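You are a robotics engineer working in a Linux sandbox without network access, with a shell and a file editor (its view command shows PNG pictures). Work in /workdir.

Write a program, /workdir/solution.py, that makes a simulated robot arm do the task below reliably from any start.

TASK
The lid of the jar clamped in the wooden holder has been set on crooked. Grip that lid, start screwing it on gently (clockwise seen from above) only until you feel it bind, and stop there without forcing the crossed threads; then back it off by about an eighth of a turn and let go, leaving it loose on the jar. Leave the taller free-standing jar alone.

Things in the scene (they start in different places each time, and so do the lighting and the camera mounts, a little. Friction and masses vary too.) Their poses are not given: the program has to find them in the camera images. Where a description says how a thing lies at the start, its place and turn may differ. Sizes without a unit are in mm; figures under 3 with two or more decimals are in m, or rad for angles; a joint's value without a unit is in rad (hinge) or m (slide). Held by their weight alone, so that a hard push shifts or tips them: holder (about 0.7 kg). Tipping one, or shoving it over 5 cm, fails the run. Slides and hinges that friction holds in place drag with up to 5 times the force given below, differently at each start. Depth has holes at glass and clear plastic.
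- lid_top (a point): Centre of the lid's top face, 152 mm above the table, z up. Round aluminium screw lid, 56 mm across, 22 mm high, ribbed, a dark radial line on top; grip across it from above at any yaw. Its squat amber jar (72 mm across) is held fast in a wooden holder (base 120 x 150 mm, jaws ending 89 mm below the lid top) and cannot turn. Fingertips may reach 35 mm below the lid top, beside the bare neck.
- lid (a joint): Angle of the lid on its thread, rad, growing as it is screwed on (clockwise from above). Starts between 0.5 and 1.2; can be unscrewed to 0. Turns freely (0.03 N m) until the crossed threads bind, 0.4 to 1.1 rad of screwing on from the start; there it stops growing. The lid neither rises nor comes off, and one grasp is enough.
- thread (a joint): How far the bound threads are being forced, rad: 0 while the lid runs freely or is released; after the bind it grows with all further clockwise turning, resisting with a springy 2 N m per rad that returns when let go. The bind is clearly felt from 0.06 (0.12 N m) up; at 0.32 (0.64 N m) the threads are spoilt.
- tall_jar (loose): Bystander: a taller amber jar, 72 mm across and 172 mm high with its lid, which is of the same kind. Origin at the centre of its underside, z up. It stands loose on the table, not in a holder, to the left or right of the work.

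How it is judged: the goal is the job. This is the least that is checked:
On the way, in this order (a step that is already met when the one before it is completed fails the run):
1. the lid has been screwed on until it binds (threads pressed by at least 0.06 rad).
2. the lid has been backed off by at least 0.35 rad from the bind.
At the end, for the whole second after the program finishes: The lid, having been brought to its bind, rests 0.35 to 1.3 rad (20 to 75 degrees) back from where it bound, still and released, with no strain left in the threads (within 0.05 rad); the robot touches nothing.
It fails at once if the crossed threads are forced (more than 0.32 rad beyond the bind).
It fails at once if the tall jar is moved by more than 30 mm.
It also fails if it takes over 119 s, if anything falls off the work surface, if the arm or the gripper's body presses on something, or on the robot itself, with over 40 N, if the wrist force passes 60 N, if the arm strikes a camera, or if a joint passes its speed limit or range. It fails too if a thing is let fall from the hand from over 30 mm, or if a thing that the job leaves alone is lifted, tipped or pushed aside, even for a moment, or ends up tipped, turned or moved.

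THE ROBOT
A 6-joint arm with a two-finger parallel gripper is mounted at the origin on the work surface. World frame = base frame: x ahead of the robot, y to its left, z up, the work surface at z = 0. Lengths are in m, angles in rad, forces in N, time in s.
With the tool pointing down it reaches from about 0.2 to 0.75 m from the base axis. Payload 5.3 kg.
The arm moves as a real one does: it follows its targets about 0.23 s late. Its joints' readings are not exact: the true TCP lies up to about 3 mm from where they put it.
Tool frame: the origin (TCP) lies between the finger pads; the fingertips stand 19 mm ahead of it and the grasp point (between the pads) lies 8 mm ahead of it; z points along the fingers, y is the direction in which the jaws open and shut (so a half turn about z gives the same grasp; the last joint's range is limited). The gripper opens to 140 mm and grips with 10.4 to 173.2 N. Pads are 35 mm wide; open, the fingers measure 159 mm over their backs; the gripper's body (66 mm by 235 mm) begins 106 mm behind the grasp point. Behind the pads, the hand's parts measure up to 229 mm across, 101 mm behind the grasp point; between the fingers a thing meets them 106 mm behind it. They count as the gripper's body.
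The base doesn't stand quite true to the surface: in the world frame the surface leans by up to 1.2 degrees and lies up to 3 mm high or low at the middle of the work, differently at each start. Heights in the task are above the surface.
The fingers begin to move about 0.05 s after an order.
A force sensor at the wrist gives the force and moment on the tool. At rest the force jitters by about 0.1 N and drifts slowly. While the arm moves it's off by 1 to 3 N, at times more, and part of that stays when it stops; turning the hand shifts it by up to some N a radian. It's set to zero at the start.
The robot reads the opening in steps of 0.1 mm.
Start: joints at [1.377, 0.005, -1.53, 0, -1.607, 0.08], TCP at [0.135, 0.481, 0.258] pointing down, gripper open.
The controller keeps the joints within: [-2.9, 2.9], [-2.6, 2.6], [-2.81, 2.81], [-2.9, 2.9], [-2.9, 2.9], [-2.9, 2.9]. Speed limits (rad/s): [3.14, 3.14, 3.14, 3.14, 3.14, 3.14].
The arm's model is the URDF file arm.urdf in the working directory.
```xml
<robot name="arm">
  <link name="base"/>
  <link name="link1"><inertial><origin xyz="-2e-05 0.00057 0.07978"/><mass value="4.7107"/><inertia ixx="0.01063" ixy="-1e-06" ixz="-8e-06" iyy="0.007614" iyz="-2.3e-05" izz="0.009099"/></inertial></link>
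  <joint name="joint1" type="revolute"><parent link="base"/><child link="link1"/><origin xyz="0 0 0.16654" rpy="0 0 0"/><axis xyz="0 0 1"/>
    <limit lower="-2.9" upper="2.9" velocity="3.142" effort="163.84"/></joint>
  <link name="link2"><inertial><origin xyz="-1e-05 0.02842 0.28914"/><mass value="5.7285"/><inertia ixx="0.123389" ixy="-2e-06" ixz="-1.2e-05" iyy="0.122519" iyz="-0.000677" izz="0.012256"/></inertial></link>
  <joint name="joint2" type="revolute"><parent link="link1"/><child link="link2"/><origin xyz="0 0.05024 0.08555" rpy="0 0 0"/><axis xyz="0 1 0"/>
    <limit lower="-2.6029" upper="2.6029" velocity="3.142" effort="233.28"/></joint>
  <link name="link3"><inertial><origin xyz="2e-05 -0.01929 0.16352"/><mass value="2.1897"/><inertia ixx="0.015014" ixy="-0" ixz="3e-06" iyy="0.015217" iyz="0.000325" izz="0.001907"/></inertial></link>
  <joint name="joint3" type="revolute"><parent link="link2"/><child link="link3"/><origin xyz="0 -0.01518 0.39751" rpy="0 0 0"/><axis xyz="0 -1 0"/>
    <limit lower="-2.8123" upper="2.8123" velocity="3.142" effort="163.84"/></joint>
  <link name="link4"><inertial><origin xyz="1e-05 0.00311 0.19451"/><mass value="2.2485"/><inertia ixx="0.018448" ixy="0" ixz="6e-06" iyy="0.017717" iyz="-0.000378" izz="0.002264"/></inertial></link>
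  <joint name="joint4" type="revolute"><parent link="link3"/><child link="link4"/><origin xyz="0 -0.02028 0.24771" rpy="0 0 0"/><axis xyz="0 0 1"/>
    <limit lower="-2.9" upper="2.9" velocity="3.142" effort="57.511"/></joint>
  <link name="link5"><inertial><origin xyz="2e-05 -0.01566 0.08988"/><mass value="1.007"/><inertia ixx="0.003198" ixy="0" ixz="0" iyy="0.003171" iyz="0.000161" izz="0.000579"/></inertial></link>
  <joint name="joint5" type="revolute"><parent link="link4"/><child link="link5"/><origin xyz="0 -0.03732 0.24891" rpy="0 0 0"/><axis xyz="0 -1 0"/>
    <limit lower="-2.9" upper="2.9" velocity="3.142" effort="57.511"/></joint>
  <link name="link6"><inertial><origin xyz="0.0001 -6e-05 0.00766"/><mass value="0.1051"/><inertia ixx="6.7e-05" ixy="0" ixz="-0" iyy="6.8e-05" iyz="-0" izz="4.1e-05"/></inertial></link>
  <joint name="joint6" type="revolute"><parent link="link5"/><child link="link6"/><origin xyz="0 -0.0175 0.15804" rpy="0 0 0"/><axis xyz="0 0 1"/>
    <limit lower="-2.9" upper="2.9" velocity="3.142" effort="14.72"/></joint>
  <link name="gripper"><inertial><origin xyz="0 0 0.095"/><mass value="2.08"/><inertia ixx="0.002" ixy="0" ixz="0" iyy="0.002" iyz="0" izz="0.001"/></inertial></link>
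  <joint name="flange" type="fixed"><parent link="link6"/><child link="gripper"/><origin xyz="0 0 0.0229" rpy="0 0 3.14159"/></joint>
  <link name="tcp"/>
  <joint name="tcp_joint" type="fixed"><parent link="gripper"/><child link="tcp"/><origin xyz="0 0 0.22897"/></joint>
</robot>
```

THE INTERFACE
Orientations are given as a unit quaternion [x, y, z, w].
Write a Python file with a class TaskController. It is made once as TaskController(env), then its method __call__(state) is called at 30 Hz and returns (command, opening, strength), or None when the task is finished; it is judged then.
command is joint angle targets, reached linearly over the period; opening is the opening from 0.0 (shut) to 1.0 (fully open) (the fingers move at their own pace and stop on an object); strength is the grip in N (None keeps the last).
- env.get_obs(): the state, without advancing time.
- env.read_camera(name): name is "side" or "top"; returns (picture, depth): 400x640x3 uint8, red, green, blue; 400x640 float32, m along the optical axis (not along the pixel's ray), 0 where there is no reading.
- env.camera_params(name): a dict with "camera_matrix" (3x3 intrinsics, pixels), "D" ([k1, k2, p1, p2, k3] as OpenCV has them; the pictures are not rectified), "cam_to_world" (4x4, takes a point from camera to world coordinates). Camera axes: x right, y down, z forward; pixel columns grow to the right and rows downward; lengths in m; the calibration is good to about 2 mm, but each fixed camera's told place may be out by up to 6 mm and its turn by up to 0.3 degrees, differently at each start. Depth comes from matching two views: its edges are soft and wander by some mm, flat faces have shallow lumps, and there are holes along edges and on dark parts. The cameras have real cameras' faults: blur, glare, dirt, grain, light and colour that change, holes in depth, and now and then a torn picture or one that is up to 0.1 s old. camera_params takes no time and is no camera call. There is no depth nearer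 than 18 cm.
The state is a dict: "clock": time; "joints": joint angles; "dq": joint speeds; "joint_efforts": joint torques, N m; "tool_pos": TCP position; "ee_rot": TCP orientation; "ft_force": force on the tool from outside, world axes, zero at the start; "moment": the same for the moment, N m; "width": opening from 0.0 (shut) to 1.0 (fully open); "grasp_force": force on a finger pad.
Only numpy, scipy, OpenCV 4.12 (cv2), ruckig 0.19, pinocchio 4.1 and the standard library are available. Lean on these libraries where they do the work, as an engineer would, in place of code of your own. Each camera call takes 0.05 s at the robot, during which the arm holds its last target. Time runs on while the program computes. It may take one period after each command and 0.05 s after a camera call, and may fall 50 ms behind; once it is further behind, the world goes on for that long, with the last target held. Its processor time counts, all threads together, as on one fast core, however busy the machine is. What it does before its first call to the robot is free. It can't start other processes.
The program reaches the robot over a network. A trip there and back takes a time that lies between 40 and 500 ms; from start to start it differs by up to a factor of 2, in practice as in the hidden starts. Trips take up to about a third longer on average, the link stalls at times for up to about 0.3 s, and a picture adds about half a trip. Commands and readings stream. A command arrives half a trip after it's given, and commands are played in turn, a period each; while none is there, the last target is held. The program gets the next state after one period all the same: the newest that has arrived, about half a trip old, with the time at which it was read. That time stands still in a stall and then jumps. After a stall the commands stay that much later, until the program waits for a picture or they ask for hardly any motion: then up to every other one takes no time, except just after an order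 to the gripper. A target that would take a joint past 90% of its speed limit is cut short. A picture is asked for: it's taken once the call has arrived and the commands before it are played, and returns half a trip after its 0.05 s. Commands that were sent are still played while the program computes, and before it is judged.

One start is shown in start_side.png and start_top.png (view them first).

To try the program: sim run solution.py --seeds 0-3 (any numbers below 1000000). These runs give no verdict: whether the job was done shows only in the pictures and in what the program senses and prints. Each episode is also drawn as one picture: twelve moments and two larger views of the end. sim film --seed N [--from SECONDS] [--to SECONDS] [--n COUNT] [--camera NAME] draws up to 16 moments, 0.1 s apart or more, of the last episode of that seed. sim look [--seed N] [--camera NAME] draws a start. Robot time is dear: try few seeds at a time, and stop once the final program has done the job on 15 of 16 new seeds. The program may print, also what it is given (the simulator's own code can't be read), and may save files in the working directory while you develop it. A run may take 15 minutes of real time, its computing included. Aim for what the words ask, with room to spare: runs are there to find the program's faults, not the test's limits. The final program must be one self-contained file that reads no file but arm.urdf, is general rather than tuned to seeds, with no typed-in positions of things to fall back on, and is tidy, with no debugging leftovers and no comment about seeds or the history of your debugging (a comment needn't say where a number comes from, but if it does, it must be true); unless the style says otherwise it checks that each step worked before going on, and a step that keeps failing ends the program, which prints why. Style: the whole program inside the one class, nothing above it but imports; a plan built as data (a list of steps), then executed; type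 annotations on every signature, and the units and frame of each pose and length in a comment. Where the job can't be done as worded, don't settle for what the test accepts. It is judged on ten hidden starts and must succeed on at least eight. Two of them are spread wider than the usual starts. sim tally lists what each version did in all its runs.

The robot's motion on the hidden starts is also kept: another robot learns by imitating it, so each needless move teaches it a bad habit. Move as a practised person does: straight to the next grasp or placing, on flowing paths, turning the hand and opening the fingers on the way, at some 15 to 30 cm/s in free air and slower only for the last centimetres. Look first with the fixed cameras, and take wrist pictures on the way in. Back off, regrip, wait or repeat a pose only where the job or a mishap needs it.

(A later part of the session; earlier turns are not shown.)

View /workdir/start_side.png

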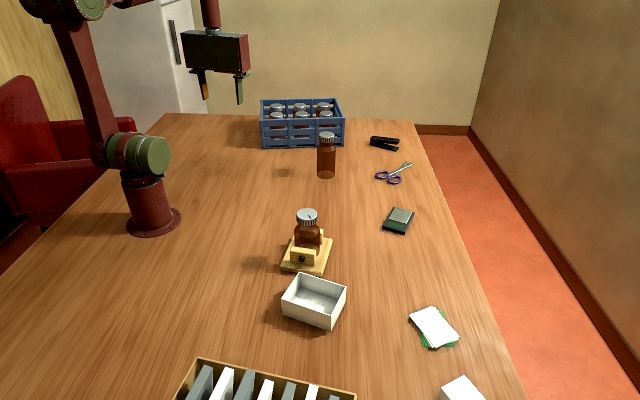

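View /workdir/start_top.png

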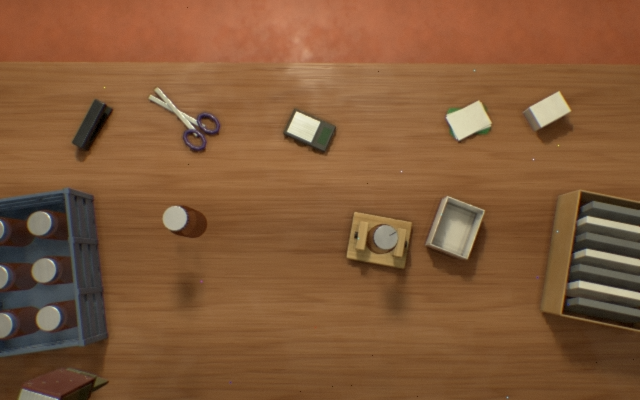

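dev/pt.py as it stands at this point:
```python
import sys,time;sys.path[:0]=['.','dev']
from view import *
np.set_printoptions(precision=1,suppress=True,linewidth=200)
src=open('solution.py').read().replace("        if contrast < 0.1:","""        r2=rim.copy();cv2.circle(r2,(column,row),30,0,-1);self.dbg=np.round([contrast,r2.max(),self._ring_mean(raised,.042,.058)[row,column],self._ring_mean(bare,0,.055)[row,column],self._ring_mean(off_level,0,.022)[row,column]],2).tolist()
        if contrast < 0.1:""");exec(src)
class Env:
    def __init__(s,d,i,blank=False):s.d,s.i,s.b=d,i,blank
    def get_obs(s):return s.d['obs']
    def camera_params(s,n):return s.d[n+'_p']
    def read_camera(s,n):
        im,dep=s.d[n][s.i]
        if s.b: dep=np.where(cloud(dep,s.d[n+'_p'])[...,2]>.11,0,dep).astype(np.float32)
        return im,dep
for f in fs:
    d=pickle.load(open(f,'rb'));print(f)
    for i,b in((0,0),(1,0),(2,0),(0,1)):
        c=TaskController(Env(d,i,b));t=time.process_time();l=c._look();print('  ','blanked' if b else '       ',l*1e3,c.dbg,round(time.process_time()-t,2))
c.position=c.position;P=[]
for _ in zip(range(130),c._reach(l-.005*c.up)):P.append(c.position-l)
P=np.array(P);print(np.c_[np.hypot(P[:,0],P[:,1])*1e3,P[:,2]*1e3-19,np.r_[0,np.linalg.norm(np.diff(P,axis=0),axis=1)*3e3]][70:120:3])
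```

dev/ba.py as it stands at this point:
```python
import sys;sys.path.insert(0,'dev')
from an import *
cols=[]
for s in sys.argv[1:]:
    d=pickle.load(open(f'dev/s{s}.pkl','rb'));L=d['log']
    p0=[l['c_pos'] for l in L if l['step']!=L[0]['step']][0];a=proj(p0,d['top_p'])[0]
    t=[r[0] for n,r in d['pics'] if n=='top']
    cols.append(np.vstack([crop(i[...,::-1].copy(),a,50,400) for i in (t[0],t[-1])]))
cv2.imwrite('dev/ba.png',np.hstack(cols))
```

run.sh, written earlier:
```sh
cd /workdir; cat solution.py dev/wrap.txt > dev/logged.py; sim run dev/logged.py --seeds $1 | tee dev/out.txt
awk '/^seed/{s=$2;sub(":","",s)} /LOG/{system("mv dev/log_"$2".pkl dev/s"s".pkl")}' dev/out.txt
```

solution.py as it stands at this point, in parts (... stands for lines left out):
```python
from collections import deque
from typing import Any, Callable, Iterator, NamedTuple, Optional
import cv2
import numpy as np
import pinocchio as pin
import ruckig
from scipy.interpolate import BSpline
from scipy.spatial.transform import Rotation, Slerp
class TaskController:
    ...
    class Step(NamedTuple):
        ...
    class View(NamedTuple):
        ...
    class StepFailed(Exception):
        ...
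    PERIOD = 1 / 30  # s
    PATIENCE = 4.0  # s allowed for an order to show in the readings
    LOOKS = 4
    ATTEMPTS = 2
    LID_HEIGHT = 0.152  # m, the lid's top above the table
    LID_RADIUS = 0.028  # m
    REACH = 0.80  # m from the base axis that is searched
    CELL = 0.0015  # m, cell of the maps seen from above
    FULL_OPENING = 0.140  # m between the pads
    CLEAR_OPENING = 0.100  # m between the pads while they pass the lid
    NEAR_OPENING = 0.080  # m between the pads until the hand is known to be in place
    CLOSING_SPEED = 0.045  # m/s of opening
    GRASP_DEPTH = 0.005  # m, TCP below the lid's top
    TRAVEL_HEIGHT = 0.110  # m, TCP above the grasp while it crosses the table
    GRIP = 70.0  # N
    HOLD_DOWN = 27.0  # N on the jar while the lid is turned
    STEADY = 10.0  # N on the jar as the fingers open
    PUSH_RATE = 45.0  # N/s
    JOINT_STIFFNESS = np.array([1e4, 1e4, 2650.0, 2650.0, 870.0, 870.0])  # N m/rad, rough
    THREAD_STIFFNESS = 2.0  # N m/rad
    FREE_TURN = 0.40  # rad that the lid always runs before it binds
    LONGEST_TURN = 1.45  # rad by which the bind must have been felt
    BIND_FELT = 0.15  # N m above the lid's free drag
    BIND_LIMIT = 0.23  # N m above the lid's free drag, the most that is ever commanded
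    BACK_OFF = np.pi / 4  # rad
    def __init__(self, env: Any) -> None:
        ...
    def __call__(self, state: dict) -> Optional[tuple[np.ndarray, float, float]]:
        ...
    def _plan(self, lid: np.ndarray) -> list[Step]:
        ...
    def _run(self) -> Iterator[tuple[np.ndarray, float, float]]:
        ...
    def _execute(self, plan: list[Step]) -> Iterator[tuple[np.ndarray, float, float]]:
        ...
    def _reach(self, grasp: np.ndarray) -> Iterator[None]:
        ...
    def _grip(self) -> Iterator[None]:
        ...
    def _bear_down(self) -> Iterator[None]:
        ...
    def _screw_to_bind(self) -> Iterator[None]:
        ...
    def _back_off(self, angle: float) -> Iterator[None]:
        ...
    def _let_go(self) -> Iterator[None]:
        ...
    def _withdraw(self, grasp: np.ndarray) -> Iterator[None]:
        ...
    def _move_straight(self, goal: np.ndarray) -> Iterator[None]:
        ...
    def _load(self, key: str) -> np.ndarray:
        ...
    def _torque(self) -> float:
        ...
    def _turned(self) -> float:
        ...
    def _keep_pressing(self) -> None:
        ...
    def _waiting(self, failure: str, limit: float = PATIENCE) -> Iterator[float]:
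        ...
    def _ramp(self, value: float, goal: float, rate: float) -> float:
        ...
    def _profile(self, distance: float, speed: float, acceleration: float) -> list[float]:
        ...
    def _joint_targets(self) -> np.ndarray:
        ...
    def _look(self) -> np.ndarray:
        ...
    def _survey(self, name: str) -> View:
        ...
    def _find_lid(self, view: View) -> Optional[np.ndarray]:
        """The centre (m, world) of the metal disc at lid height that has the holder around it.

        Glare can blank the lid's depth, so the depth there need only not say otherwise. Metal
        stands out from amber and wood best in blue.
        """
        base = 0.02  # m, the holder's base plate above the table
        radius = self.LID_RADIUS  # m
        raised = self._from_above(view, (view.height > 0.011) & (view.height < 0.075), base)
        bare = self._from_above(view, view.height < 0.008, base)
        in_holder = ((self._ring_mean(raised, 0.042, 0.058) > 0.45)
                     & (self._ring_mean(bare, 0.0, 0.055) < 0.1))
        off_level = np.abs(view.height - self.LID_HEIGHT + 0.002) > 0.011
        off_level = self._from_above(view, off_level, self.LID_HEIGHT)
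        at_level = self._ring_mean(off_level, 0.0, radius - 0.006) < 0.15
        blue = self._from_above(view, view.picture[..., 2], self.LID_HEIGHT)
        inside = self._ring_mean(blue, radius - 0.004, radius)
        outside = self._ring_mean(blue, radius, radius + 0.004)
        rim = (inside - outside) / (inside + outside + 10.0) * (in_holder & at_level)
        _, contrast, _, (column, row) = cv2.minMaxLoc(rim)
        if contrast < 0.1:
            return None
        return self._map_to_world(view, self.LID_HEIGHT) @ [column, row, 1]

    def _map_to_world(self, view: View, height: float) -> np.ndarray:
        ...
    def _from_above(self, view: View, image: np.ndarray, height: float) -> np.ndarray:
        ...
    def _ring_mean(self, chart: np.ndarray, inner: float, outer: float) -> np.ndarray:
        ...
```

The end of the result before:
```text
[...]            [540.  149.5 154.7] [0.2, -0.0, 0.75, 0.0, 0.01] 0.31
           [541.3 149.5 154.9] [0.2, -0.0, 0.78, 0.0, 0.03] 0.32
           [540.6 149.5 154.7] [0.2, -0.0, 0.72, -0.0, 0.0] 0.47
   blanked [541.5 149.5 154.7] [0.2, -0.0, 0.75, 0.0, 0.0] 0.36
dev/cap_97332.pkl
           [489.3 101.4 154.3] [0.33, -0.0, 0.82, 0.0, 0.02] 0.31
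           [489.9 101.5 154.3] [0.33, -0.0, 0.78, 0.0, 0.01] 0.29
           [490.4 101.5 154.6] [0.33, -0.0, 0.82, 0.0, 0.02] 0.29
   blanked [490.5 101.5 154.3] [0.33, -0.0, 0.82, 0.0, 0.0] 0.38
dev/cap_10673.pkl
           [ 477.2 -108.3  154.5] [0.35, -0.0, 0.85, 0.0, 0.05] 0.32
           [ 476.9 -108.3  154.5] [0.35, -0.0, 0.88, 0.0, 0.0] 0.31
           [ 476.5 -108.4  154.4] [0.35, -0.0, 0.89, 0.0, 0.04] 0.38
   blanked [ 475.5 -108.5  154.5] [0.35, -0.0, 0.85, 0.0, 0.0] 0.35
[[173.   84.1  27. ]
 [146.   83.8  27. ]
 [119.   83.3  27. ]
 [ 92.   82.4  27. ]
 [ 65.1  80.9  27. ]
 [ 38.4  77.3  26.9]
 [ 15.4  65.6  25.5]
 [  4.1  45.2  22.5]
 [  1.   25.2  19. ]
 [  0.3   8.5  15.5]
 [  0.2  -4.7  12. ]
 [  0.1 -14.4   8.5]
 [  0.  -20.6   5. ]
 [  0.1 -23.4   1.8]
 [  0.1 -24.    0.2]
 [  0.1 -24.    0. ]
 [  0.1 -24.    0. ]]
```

```bash
cd /workdir; python3 - <<'E'
s=open('solution.py').read()
s=s.replace('''        blue = self._from_above(view, view.picture[..., 2], self.LID_HEIGHT)
''','''        blue = view.picture[..., 2] / (view.picture[..., 0] + 40.0)
        blue = self._from_above(view, blue, self.LID_HEIGHT)
''').replace("(inside + outside + 10.0)","(inside + outside + 0.05)").replace("stands out from amber and wood best in blue.","stands out from amber and wood by its ratio of blue to red.")
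open('solution.py','w').write(s)
E
python3 dev/pt.py | grep -B1 blanked | grep -v '^--'; sed -i 's/contrast < 0.1:/contrast < 0.05:/' solution.py dev/pt.py; sed -i 's/contrast < 0.1:/contrast < 0.05:/' dev/pt.py
bash dev/run.sh 2-4; python3 dev/plot.py 2 3 4; python3 dev/ba.py 2 3 4
```

View /workdir/dev/p.png

View /workdir/dev/ba.png

```text
           [558.8 214.1 148.4] [0.2, -0.0, 0.71, 0.0, 0.0] 0.44
   blanked [556.5 214.  148.2] [0.2, -0.0, 0.71, -0.0, 0.0] 0.55
           [489.   -5.1 158.1] [0.25, -0.0, 0.93, 0.0, 0.01] 0.44
   blanked [490.5  -5.  158. ] [0.24, 0.0, 0.93, 0.0, 0.0] 0.38
           [650.7 -84.6 150.7] [0.21, -0.0, 0.73, 0.0, 0.03] 0.32
   blanked [649.5 -84.5 150.9] [0.22, -0.0, 0.73, 0.0, 0.0] 0.39
           [ 622.1 -104.1  151.5] [0.16, -0.0, 0.71, 0.0, 0.05] 0.28
   blanked [ 621.  -104.   151.5] [0.16, -0.0, 0.72, 0.0, 0.0] 0.37
           [537.7  51.9 152.3] [0.25, 0.0, 0.86, 0.0, 0.03] 0.31
   blanked [538.5  52.  152.2] [0.27, 0.0, 0.84, 0.0, 0.0] 0.38
           [540.6 149.5 154.7] [0.14, 0.0, 0.72, -0.0, 0.0] 0.31
   blanked [541.5 149.5 154.7] [0.14, 0.0, 0.75, 0.0, 0.0] 0.36
           [490.4 101.5 154.6] [0.23, -0.0, 0.82, 0.0, 0.02] 0.29
   blanked [490.5 101.5 154.3] [0.23, -0.0, 0.82, 0.0, 0.0] 0.36
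           [ 476.5 -106.9  154.4] [0.26, -0.0, 0.87, 0.0, 0.03] 0.4
   blanked [ 475.5 -107.   154.5] [0.26, -0.0, 0.83, 0.0, 0.0] 0.37
seed 2: ran (22.45 s, 0.11 s of it while the program computed)
  peaks (forces smoothed over 0.04 s; joint_speed as a share of its limit): {'wrist_N': 36.33, 'joint_speed': 0.33}
  printed:
    Bind felt after 0.63 rad: 0.25 N m, against 0.09 N m running free.
    Done: the lid is loose on the jar and the hand is clear.
    LOG 78425
seed 3: ran (23.2 s, 0.11 s of it while the program computed)
  peaks (forces smoothed over 0.04 s; joint_speed as a share of its limit): {'wrist_N': 50.56, 'joint_speed': 0.41}
  printed:
    Bind felt after 0.65 rad: 0.31 N m, against 0.15 N m running free.
    Done: the lid is loose on the jar and the hand is clear.
    LOG 14066
seed 4: ran (21.46 s, 0.14 s of it while the program computed)
  peaks (forces smoothed over 0.04 s; joint_speed as a share of its limit): {'wrist_N': 46.6, 'joint_speed': 0.43}
  printed:
    Bind felt after 0.46 rad: 0.20 N m, against 0.05 N m running free.
    Done: the lid is loose on the jar and the hand is clear.
    LOG 39595
seed 2 drawn, picture: /workdir/pics/film_16_2.png
seed 3 drawn, picture: /workdir/pics/film_16_3.png
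seed 4 drawn, picture: /workdir/pics/film_16_4.png
3 run
```

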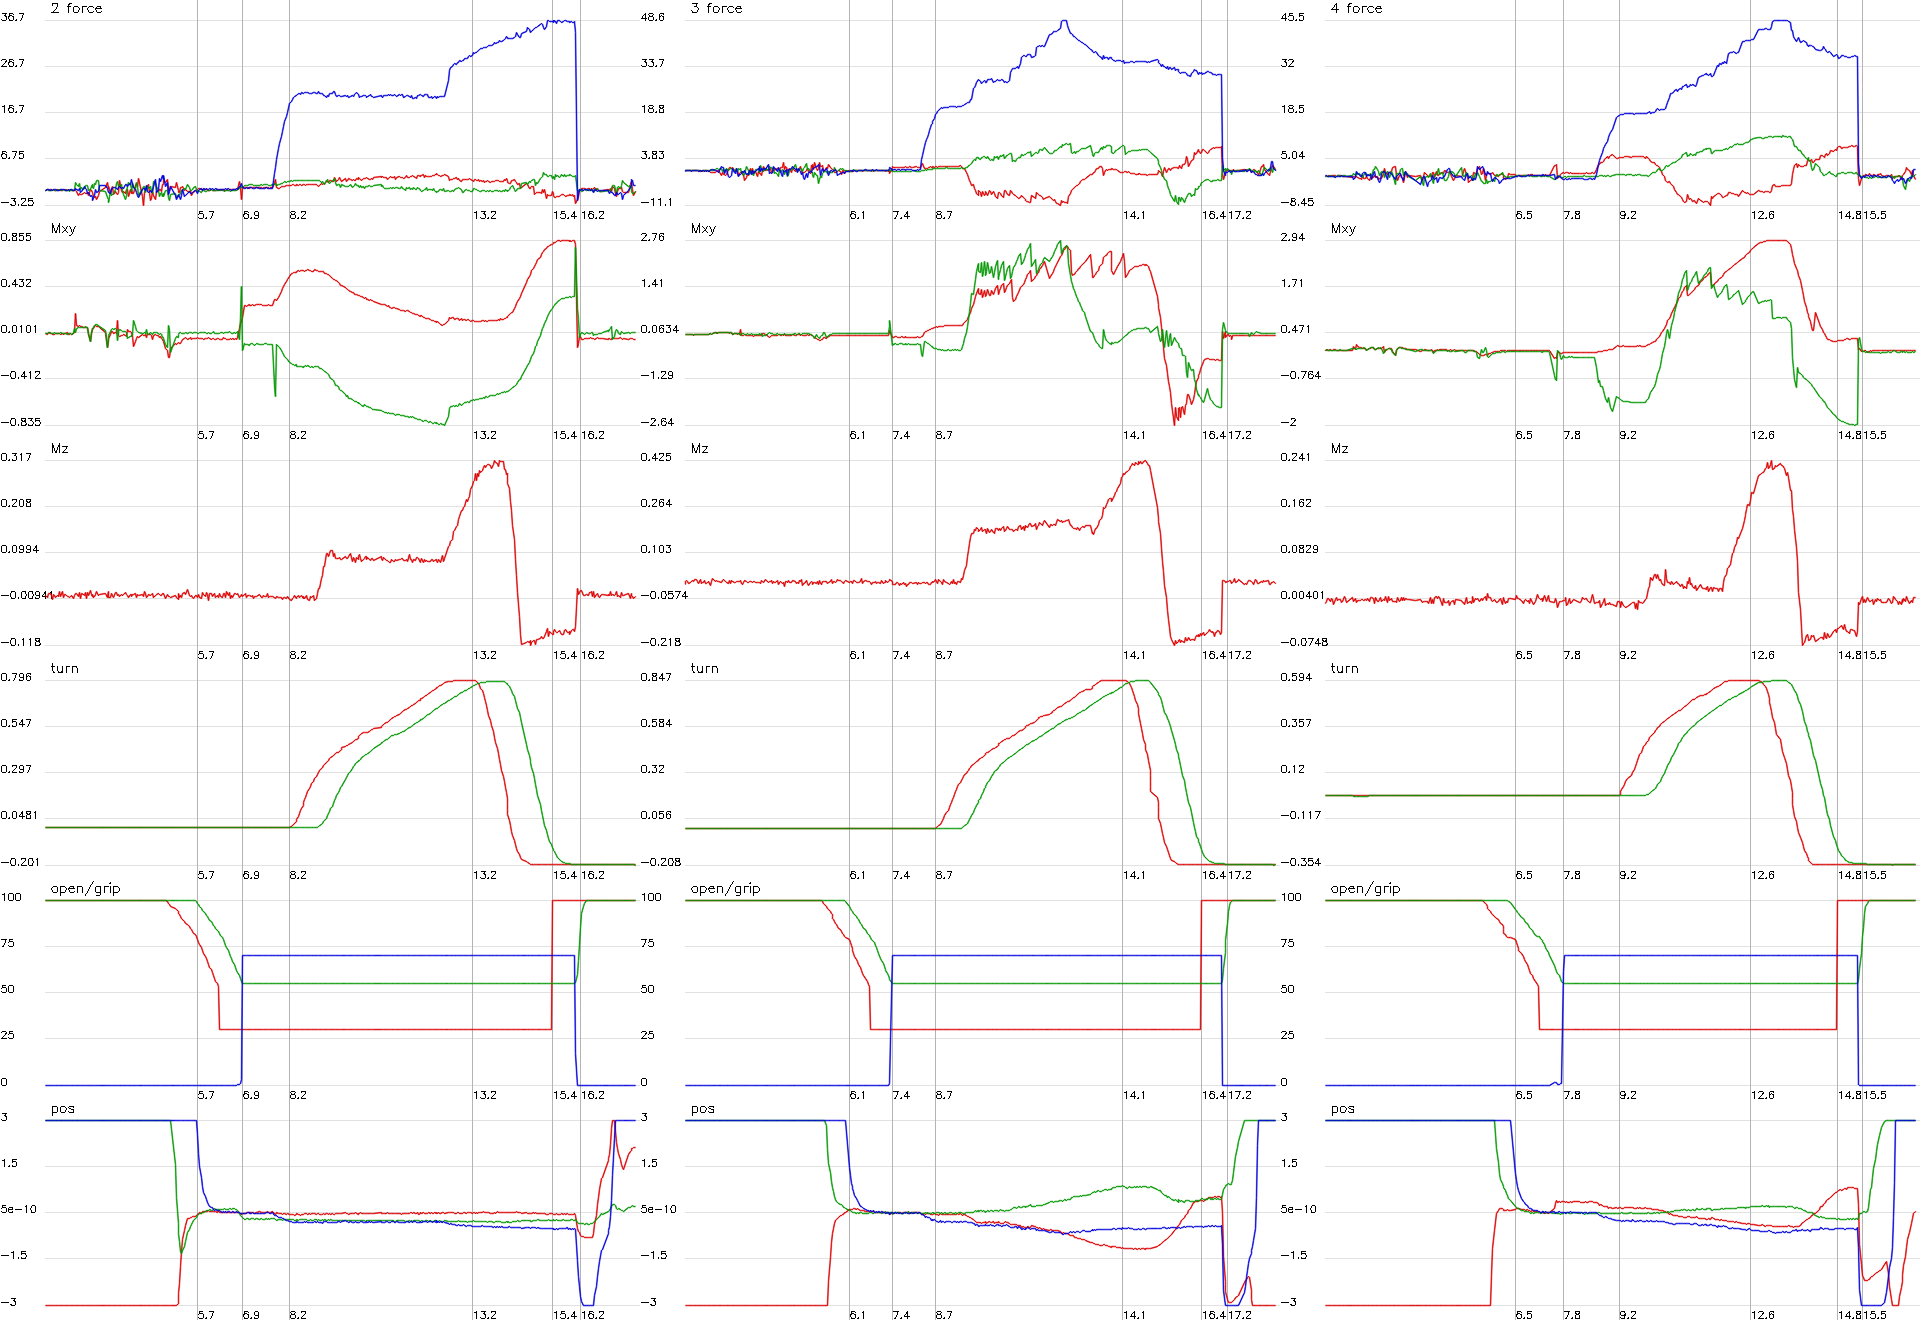

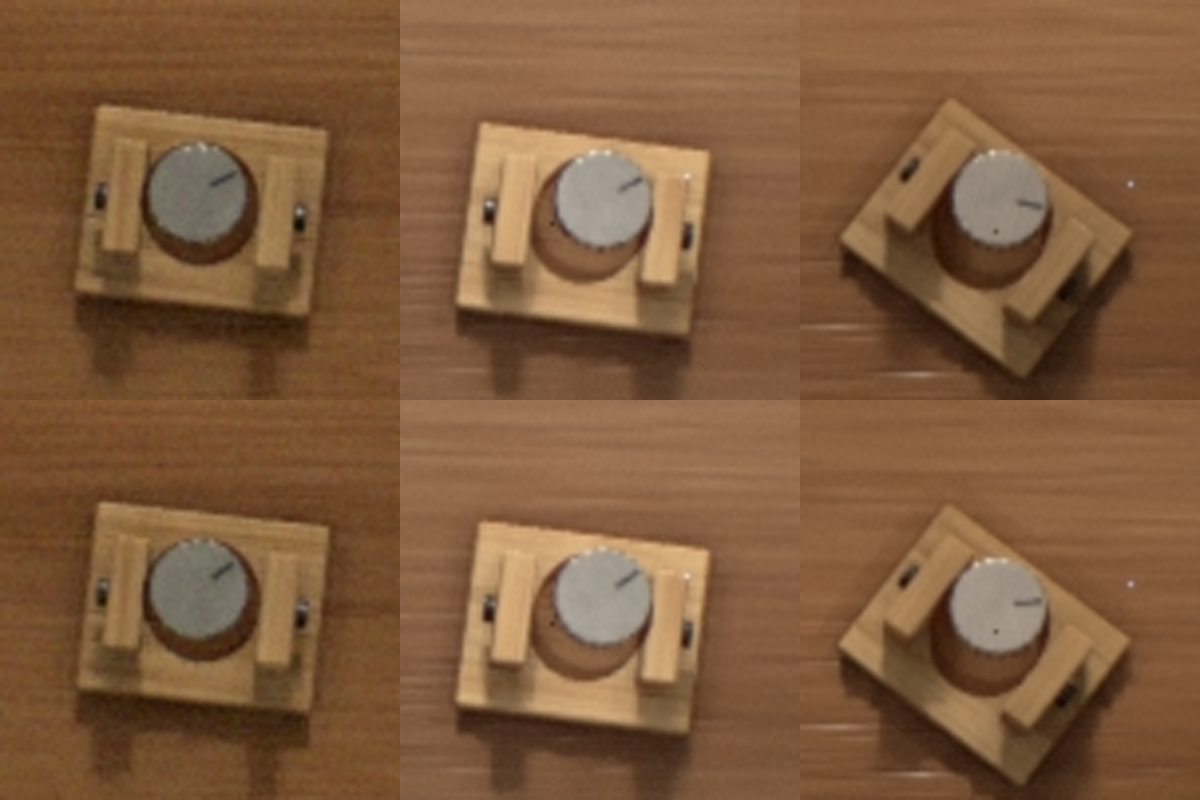

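```bash
cd /workdir; cat > dev/fz.py <<'E'
import sys,pickle;sys.path.insert(0,'.')
from solution import *
np.set_printoptions(precision=1,suppress=True,linewidth=220,formatter={'float':'{:5.1f}'.format})
for s in sys.argv[1:]:
    d=pickle.load(open(f'dev/s{s}.pkl','rb'));L=d['log']
    i0=[i for i,l in enumerate(L) if l['step']=='bear down'][0]
    class E:
        def get_obs(_):return L[i0]
    c=TaskController(E());c.rotation=Rotation.from_quat(d['rot']);q0=L[i0]['joints'];e0=np.mean([l['joint_efforts'] for l in L[i0:i0+5]],0)
    print(s,'t push F | cmd mrad | meas mrad | effort')
    for l in L[i0::9]:
        if l['step']=='withdraw':break
        c.position=l['c_pos'];c.turn=l['c_turn'];c.push=l['c_push'];q=c._joint_targets()
        print('%5.1f %s %4.1f'%(l['clock'],l['step'][:4],c.push),l['ft_force'],(q-q0)[:5]*1e3,(l['joints']-q0)[:5]*1e3,(l['joint_efforts']-e0)[:5])
E
python3 dev/fz.py 2 3 4
```

```text
2 t push F | cmd mrad | meas mrad | effort
  6.9 bear  1.5 [  0.6   0.6   0.5] [  0.4   0.1  -0.2  -0.0  -0.0] [  0.0   0.0   0.0   0.0   0.0] [  0.2   0.0   0.1  -0.0   0.0]
  7.1 bear 15.0 [  0.6   1.1   0.4] [  0.4   0.8  -2.7   0.2  -0.0] [ -0.0   0.0   0.0  -0.0  -0.0] [ -0.1  -0.0  -0.0   0.0   0.0]
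  7.5 bear 27.0 [  0.4   1.1   0.3] [  0.4   1.5  -4.9   0.5  -0.0] [ -0.1   0.0   0.1  -0.0  -0.0] [ -0.1  -0.0  -0.0  -0.1   0.1]
  7.7 bear 27.0 [  0.5   1.2   0.3] [  0.4   1.5  -4.9   0.5  -0.0] [ -0.1   0.0   0.1  -0.0   0.0] [  0.2   0.9  -2.0   0.1  -0.0]
  8.1 bear 27.0 [  0.8   1.8  14.7] [  0.4   1.5  -4.9   0.5  -0.0] [ -0.0  -0.1  -0.5  -0.1   0.5] [  0.8   4.2  -7.2   0.3  -0.5]
  8.4 scre 27.0 [  1.2   2.0  20.5] [  0.4   1.5  -4.9   0.5  -0.0] [ -0.0  -0.2  -0.7  -0.1   0.8] [  0.8   5.4  -9.9   0.4  -0.6]
  8.7 scre 27.0 [  1.2   2.0  21.0] [  0.4   1.5  -4.9   0.5  -0.0] [ -0.1  -0.2  -0.7  -0.1   0.8] [  0.8   5.5 -10.1   0.5  -0.6]
  9.0 scre 27.0 [  0.7   2.0  21.2] [  0.4   1.5  -4.9   0.5  -0.0] [ -0.0  -0.2  -0.8  -0.1   0.8] [  0.8   5.5 -10.1   0.5  -0.6]
  9.3 scre 27.8 [  2.0   1.5  20.8] [  0.5   1.6  -4.9   0.5  -0.0] [ -0.0  -0.2  -0.8  -0.1   0.8] [  0.8   5.5 -10.1   0.5  -0.6]
  9.6 scre 28.8 [  2.3   0.5  20.2] [  0.5   1.8  -4.9   0.5  -0.0] [ -0.1  -0.2  -0.8  -0.1   0.8] [  0.8   5.5 -10.2   0.5  -0.6]
  9.9 scre 29.8 [  2.0   0.6  20.4] [  0.6   2.1  -4.9   0.5  -0.1] [ -0.1  -0.2  -0.8  -0.1   0.8] [  0.9   5.7 -10.2   0.5  -0.6]
 10.2 scre 30.8 [  2.4   0.9  20.2] [  0.6   2.3  -4.8   0.6  -0.1] [ -0.1  -0.2  -0.7  -0.2   0.8] [  1.1   6.2 -10.2   0.5  -0.6]
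 10.3 scre 31.8 [  2.4   0.7  20.2] [  0.7   2.6  -4.8   0.6  -0.1] [ -0.0  -0.1  -0.8  -0.1   0.8] [  1.2   6.9 -10.2   0.5  -0.6]
 10.8 scre 32.8 [  2.6   0.6  20.4] [  0.7   2.9  -4.8   0.6  -0.1] [ -0.0  -0.2  -0.8  -0.2   0.8] [  1.4   7.9 -10.1   0.6  -0.7]
 11.1 scre 33.9 [  2.9   0.4  20.5] [  0.7   3.1  -4.7   0.6  -0.1] [ -0.1  -0.2  -0.8  -0.2   0.8] [  1.4   8.8 -10.0   0.5  -0.7]
 11.4 scre 34.9 [  3.1   0.5  20.4] [  0.7   3.4  -4.7   0.6  -0.2] [ -0.1  -0.2  -0.8  -0.1   0.8] [  1.6   9.9  -9.9   0.6  -0.8]
 11.7 scre 35.9 [  3.1   0.5  20.4] [  0.8   3.7  -4.6   0.7  -0.2] [ -0.0  -0.1  -0.7  -0.2   0.8] [  1.6  10.8  -9.9   0.6  -0.7]
 12.0 scre 36.9 [  3.0   0.4  20.7] [  0.7   4.0  -4.5   0.7  -0.2] [ -0.0  -0.2  -0.8  -0.2   0.8] [  1.7  11.5  -9.7   0.6  -0.7]
 12.2 scre 38.0 [  3.4  -0.3  19.8] [  0.7   4.3  -4.4   0.7  -0.2] [ -0.0  -0.2  -0.7  -0.2   0.8] [  1.7  12.4  -9.6   0.6  -0.8]
 12.6 scre 39.0 [  2.1  -0.3  25.8] [  0.7   4.6  -4.3   0.7  -0.3] [ -0.1   0.1  -0.7  -0.2   0.8] [  1.7  12.4  -9.4   0.7  -0.8]
 12.9 scre 39.0 [  1.7   0.1  27.8] [  0.7   4.8  -4.1   0.7  -0.3] [ -0.1   0.1  -0.7  -0.2   0.8] [  1.7  13.2  -9.2   0.7  -0.8]
 13.2 back 38.8 [  2.0  -0.3  29.0] [  0.7   5.0  -3.9   0.7  -0.3] [ -0.0   0.2  -0.6  -0.2   0.8] [  1.7  14.0  -9.0   0.7  -0.8]
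 13.5 back 38.4 [  1.9  -0.2  30.6] [  0.7   5.1  -3.6   0.7  -0.3] [ -0.1   0.2  -0.6  -0.2   0.8] [  1.6  14.6  -8.7   0.6  -0.8]
 13.8 back 37.8 [  1.8  -0.3  31.5] [  0.7   5.2  -3.3   0.7  -0.3] [ -0.1   0.3  -0.6  -0.2   0.8] [  1.6  15.0  -8.2   0.7  -0.9]
 14.1 back 37.1 [  2.2  -0.3  32.5] [  0.7   5.4  -3.0   0.7  -0.4] [ -0.1   0.3  -0.6  -0.2   0.8] [  1.6  15.4  -7.6   0.7  -0.9]
 14.3 back 36.3 [  2.1   0.6  32.8] [  0.7   5.5  -2.7   0.7  -0.4] [ -0.1   0.3  -0.6  -0.3   0.8] [  1.6  15.7  -7.2   0.7  -0.8]
 14.7 back 35.4 [  1.4   1.7  34.3] [  0.8   5.6  -2.4   0.7  -0.4] [ -0.0   0.3  -0.6  -0.2   0.8] [  1.6  16.2  -6.3   0.7  -0.8]
 15.0 back 31.5 [ -0.6   1.5  35.1] [  0.8   5.4  -1.6   0.6  -0.4] [ -0.1   0.4  -0.6  -0.1   0.7] [  1.6  16.5  -5.5   0.6  -0.9]
 15.3 back 18.0 [ -1.2   2.8  36.7] [  0.8   4.7   0.9   0.3  -0.4] [ -0.0   0.4  -0.6  -0.1   0.7] [  1.7  16.8  -4.7   0.6  -1.0]
 15.6 let   4.5 [ -1.4   3.1  36.6] [  0.8   4.0   3.4   0.0  -0.4] [ -0.0   0.4  -0.6  -0.1   0.7] [  1.8  16.9  -4.2   0.6  -0.9]
 15.9 let   0.0 [ -1.2   3.0  36.4] [  0.8   3.7   4.2  -0.1  -0.4] [ -0.0   0.4  -0.6  -0.1   0.7] [  1.9  15.4  -0.5   0.5  -0.9]
 16.2 let   0.0 [  0.1   0.1   0.2] [  0.8   3.7   4.2  -0.1  -0.4] [ -0.1   3.3  -1.2  -0.1   0.7] [  2.1  -0.5   5.4   0.4  -1.1]
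3 t push F | cmd mrad | meas mrad | effort
  7.4 bear  1.5 [  1.0  -0.2   0.3] [ -0.0   0.1  -0.2   0.0  -0.1] [  0.0   0.0   0.0   0.0   0.0] [  0.0   0.0  -0.0   0.1   0.0]
  7.7 bear 15.0 [  1.1  -0.2   0.3] [ -0.0   1.0  -2.7   0.3  -0.1] [ -0.0   0.0   0.0  -0.0  -0.1] [  0.0  -0.0  -0.0   0.0  -0.1]
  7.9 bear 27.0 [  1.0  -0.3   0.3] [ -0.0   1.7  -4.9   0.6  -0.1] [ -0.0  -0.0   0.0  -0.0  -0.0] [  0.0   0.1  -0.1   0.0   0.0]
  8.3 bear 27.0 [  0.6   0.2   7.8] [ -0.0   1.7  -4.9   0.6  -0.1] [ -0.0  -0.1  -0.3  -0.0   0.3] [  0.0   3.0  -3.8   0.2  -0.4]
  8.6 bear 27.0 [  1.2   0.5  16.0] [ -0.0   1.7  -4.9   0.6  -0.1] [  0.0  -0.1  -0.7  -0.1   0.6] [  0.0   5.5  -8.0   0.3  -0.6]
  8.9 scre 27.0 [  1.4   0.8  20.2] [ -0.0   1.7  -4.9   0.6  -0.1] [ -0.0  -0.2  -0.8  -0.1   0.7] [  0.1   6.3 -10.0   0.5  -0.6]
  9.2 scre 27.0 [  1.4   0.7  20.7] [ -0.0   1.7  -4.9   0.6  -0.1] [ -0.0  -0.2  -0.8  -0.1   0.8] [  0.0   6.4 -10.1   0.5  -0.7]
  9.5 scre 27.0 [  0.6   0.8  21.4] [ -0.0   1.7  -4.9   0.6  -0.1] [ -0.0  -0.2  -0.8  -0.1   0.7] [  0.0   6.5 -10.2   0.5  -0.7]
  9.8 scre 27.6 [ -6.5   3.3  27.4] [  0.1   1.5  -5.3   0.6   0.0] [  0.0  -0.2  -1.1   0.0   0.5] [  0.1   6.4  -9.6   0.5  -0.8]
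 10.1 scre 27.3 [ -7.5   4.2  28.7] [  0.2   1.0  -6.0   0.6   0.2] [  0.0  -0.2  -1.1  -0.0   0.5] [  0.1   6.5  -9.5   0.5  -0.7]
 10.4 scre 27.0 [ -8.5   4.1  28.8] [  0.4   0.4  -6.6   0.6   0.3] [  0.0  -0.3  -1.2   0.1   0.5] [  0.2   6.1 -10.0   0.6  -0.7]
 10.7 scre 26.7 [ -6.5   3.8  28.3] [  0.6  -0.2  -7.3   0.5   0.5] [ -0.0  -0.3  -1.1   0.0   0.5] [  0.4   4.9 -11.0   0.5  -0.6]
 11.0 scre 26.2 [ -7.9   3.1  33.0] [  0.7  -0.8  -7.9   0.5   0.6] [  0.0  -0.3  -1.3   0.2   0.4] [  0.8   2.8 -12.2   0.2  -0.5]
 11.3 scre 25.1 [ -9.3   5.2  36.7] [  0.9  -1.5  -8.6   0.5   0.8] [  0.0  -0.4  -1.4   0.3   0.4] [  1.2   0.9 -13.4   0.2  -0.3]
 11.6 scre 23.6 [ -7.1   5.8  39.7] [  1.1  -2.3  -9.2   0.5   1.0] [  0.1  -0.3  -1.5   0.3   0.5] [  1.7  -1.3 -14.2   0.2  -0.2]
 11.8 scre 21.6 [ -8.6   6.6  40.3] [  1.4  -3.0  -9.6   0.4   1.2] [  0.0  -0.4  -1.6   0.4   0.4] [  1.9  -2.5 -15.4   0.2  -0.2]
 12.2 scre 19.2 [-10.0   6.4  44.8] [  1.6  -3.9 -10.0   0.4   1.4] [  0.1  -0.4  -1.7   0.6   0.4] [  2.5  -5.8 -16.9  -0.1   0.0]
 12.5 scre 16.2 [-10.8   8.5  46.7] [  2.0  -4.9 -10.5   0.3   1.6] [  0.1  -0.5  -1.9   0.7   0.4] [  3.2  -6.8 -17.8  -0.1   0.2]
 12.8 scre 13.7 [ -4.7   6.2  42.3] [  2.3  -5.6 -10.7   0.2   1.7] [  0.0  -1.1  -2.6   1.0   0.6] [  3.8  -8.5 -17.0  -0.4   0.4]
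 13.0 scre 11.4 [ -2.9   7.2  40.8] [  2.6  -6.0 -10.7   0.2   1.8] [  0.1  -1.4  -2.8   1.0   0.6] [  4.1  -9.3 -17.0  -0.4   0.4]
 13.4 scre  9.6 [  0.8   5.7  38.1] [  2.8  -6.3 -10.5   0.1   1.9] [  0.0  -1.8  -3.3   1.3   0.7] [  5.0 -11.3 -17.0  -0.7   0.7]
 13.7 scre  8.2 [  0.1   8.0  36.4] [  3.2  -6.4 -10.2   0.1   1.9] [  0.1  -2.2  -3.7   1.4   1.0] [  5.7 -12.1 -16.4  -0.8   0.6]
 14.0 scre  6.9 [ -0.1   6.9  35.4] [  3.5  -6.4 -10.0   0.1   1.9] [  0.1  -2.3  -3.8   1.6   1.0] [  6.4 -12.8 -16.0  -1.0   0.6]
 14.3 back  5.7 [ -0.8   6.2  34.9] [  3.9  -6.6  -9.9   0.0   1.9] [  0.1  -2.4  -3.9   1.6   0.9] [  7.4 -13.3 -15.3  -1.1   0.6]
 14.6 back  4.5 [ -1.3   6.6  35.1] [  4.2  -6.8  -9.8   0.0   1.9] [  0.0  -2.4  -3.9   1.6   0.9] [  8.2 -13.7 -14.7  -1.1   0.6]
 14.9 back  3.3 [ -1.3   6.6  35.1] [  4.5  -7.0  -9.7  -0.0   2.0] [  0.0  -2.4  -3.9   1.6   0.9] [  9.1 -14.1 -14.3  -1.1   0.6]
 15.2 back  2.1 [ -0.4   3.0  35.4] [  4.8  -7.2  -9.7  -0.0   2.0] [  0.0  -2.4  -3.9   1.5   1.2] [  9.7 -14.7 -14.1  -1.1   0.5]
 15.4 back  1.0 [ -0.1  -4.9  33.5] [  4.8  -7.2  -9.4  -0.1   2.0] [ -0.1  -2.4  -3.9   1.1   1.8] [ 10.1 -15.0 -13.9  -1.2   0.1]
 15.8 back  0.1 [  0.5  -8.8  31.9] [  4.4  -7.1  -9.0  -0.1   1.9] [ -0.1  -2.4  -3.9   1.0   2.9] [ 10.8 -15.7 -13.8  -1.2  -0.8]
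 16.1 back  9.0 [  1.3  -7.3  30.8] [  4.3  -6.5 -10.6   0.1   1.9] [ -0.1  -2.4  -3.8   1.1   4.0] [ 11.3 -16.2 -13.6  -1.3  -1.8]
 16.4 back 10.0 [  6.0  -5.1  31.6] [  4.3  -6.4 -10.8   0.1   1.9] [ -0.1  -2.4  -3.8   1.2   4.7] [ 11.0 -16.2 -13.0  -1.2  -2.1]
 16.7 let   0.0 [  6.7  -3.5  31.6] [  4.3  -7.0  -8.9  -0.1   1.9] [ -0.0  -2.4  -3.8   1.3   5.0] [ 10.1 -15.2 -13.2  -1.2  -2.3]
 17.0 let   0.0 [  7.6  -3.2  31.0] [  4.3  -7.0  -8.9  -0.1   1.9] [ -0.1  -2.3  -3.8   1.3   5.0] [ 10.1 -13.7 -15.8  -1.1  -2.3]
4 t push F | cmd mrad | meas mrad | effort
  7.8 bear  1.5 [  1.0  -0.4  -1.0] [ -0.0   0.1  -0.3   0.0  -0.9] [  0.0   0.0   0.0   0.0   0.0] [ -0.0  -0.1  -0.0  -0.0  -0.1]
  8.0 bear 15.0 [  0.8  -0.2  -0.9] [ -0.0   1.0  -2.8   0.3  -0.9] [ -0.0  -0.0  -0.0  -0.0  -0.1] [  0.0  -0.0   0.0  -0.0  -0.0]
  8.4 bear 27.0 [  0.8  -0.2  -0.9] [ -0.0   1.8  -5.1   0.6  -0.9] [ -0.0   0.0  -0.0  -0.0  -0.0] [  0.1  -0.0   0.1   0.0   0.0]
  8.8 bear 27.0 [  4.0   0.1   5.4] [ -0.0   1.8  -5.1   0.6  -0.9] [ -0.0  -0.1  -0.3  -0.0   0.1] [  0.1   3.1  -4.0   0.2  -0.6]
  9.0 bear 27.0 [  5.6  -0.1  12.2] [ -0.0   1.8  -5.1   0.6  -0.9] [ -0.0  -0.1  -0.6  -0.0   0.1] [  0.1   5.5  -7.6   0.4  -0.6]
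  9.3 scre 27.0 [  5.4   0.4  18.0] [ -0.0   1.8  -5.1   0.6  -0.9] [  0.0  -0.2  -0.8  -0.1   0.4] [  0.1   6.7 -10.0   0.5  -0.9]
  9.6 scre 27.0 [  5.6   0.3  18.3] [ -0.0   1.8  -5.1   0.6  -0.9] [  0.0  -0.2  -0.9  -0.1   0.4] [  0.0   6.8 -10.3   0.5  -0.9]
  9.9 scre 27.0 [  5.6   0.1  18.3] [ -0.0   1.8  -5.1   0.6  -0.9] [ -0.0  -0.2  -0.8  -0.1   0.4] [  0.0   6.8 -10.4   0.5  -0.8]
 10.2 scre 27.8 [  2.6   2.1  19.2] [  0.0   2.0  -5.0   0.6  -0.9] [  0.0  -0.2  -0.9  -0.1   0.3] [  0.0   6.8 -10.4   0.5  -0.9]
 10.5 scre 28.9 [ -2.1   3.4  24.1] [  0.1   2.0  -5.3   0.6  -0.9] [  0.1  -0.2  -1.1   0.0   0.1] [  0.1   6.7  -9.9   0.6  -0.9]
 10.9 scre 29.2 [ -6.9   6.2  26.0] [  0.3   1.6  -5.9   0.6  -0.8] [  0.0  -0.2  -1.1   0.1  -0.1] [  0.1   7.2  -9.9   0.6  -0.9]
 11.1 scre 29.4 [ -7.4   6.1  26.5] [  0.6   0.9  -6.8   0.6  -0.5] [  0.1  -0.3  -1.1   0.1  -0.1] [  0.3   7.6  -9.9   0.5  -1.0]
 11.5 scre 29.2 [ -7.4   7.9  29.8] [  0.9   0.2  -7.7   0.6  -0.3] [  0.0  -0.3  -1.2   0.1  -0.1] [  0.6   6.9 -10.6   0.6  -0.9]
 11.7 scre 28.9 [ -5.1   7.6  32.2] [  1.2  -0.4  -8.5   0.6  -0.1] [  0.1  -0.3  -1.4   0.1  -0.0] [  1.1   5.2 -11.8   0.6  -0.7]
 12.0 scre 28.0 [ -4.8   8.1  35.6] [  1.5  -1.1  -9.1   0.6   0.1] [  0.1  -0.3  -1.5   0.1  -0.0] [  1.7   2.9 -13.4   0.6  -0.6]
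 12.3 scre 26.7 [ -6.1   9.1  35.9] [  1.9  -1.7  -9.6   0.6   0.3] [  0.1  -0.3  -1.5   0.2  -0.1] [  2.4   0.9 -15.2   0.5  -0.4]
 12.5 scre 25.0 [ -5.0   9.7  39.5] [  2.3  -2.4 -10.0   0.5   0.4] [  0.1  -0.4  -1.7   0.2  -0.0] [  2.9  -0.6 -16.0   0.6  -0.3]
 12.9 back 23.0 [ -4.8  11.1  42.7] [  2.8  -3.0 -10.3   0.5   0.6] [  0.1  -0.4  -1.8   0.2   0.0] [  4.3  -4.2 -17.8   0.6  -0.0]
 13.2 back 20.6 [ -2.8  11.3  45.1] [  3.3  -3.7 -10.6   0.5   0.8] [  0.1  -0.5  -1.9   0.2   0.1] [  5.2  -6.2 -18.3   0.6   0.1]
 13.6 back 17.9 [ -2.7  11.2  45.4] [  3.8  -4.3 -10.6   0.4   0.9] [  0.1  -0.5  -1.9   0.2   0.1] [  6.5  -9.0 -19.4   0.5   0.3]
 13.8 back 15.5 [  3.6   8.5  39.2] [  4.3  -4.7 -10.5   0.4   1.0] [  0.1  -0.8  -2.3   0.1   0.3] [  7.3  -9.1 -19.0   0.5   0.4]
 14.1 back 13.7 [  4.7   5.4  37.9] [  4.6  -4.7 -10.0   0.3   1.0] [  0.0  -1.1  -2.7  -0.1   1.4] [  8.5 -10.0 -18.4   0.5  -0.4]
 14.4 back 12.1 [  6.0   0.7  37.0] [  4.7  -4.5  -9.3   0.3   0.9] [  0.0  -1.3  -2.8  -0.4   2.5] [  9.8 -11.6 -18.0   0.6  -1.2]
 14.7 back 10.0 [  7.0   0.4  34.9] [  4.7  -4.6  -8.9   0.3   0.9] [  0.0  -1.2  -2.8  -0.4   3.4] [ 10.6 -11.9 -17.2   0.6  -1.9]
 15.1 let   0.0 [  8.4   0.6  34.8] [  4.7  -5.3  -7.1   0.1   0.9] [  0.0  -1.2  -2.8  -0.5   3.9] [ 11.1 -11.4 -15.6   0.6  -2.2]
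 15.3 let   0.0 [  8.7   0.6  34.8] [  4.7  -5.3  -7.1   0.1   0.9] [  0.0  -1.3  -2.8  -0.5   3.9] [ 11.1 -11.7 -14.4   0.5  -2.2]
```

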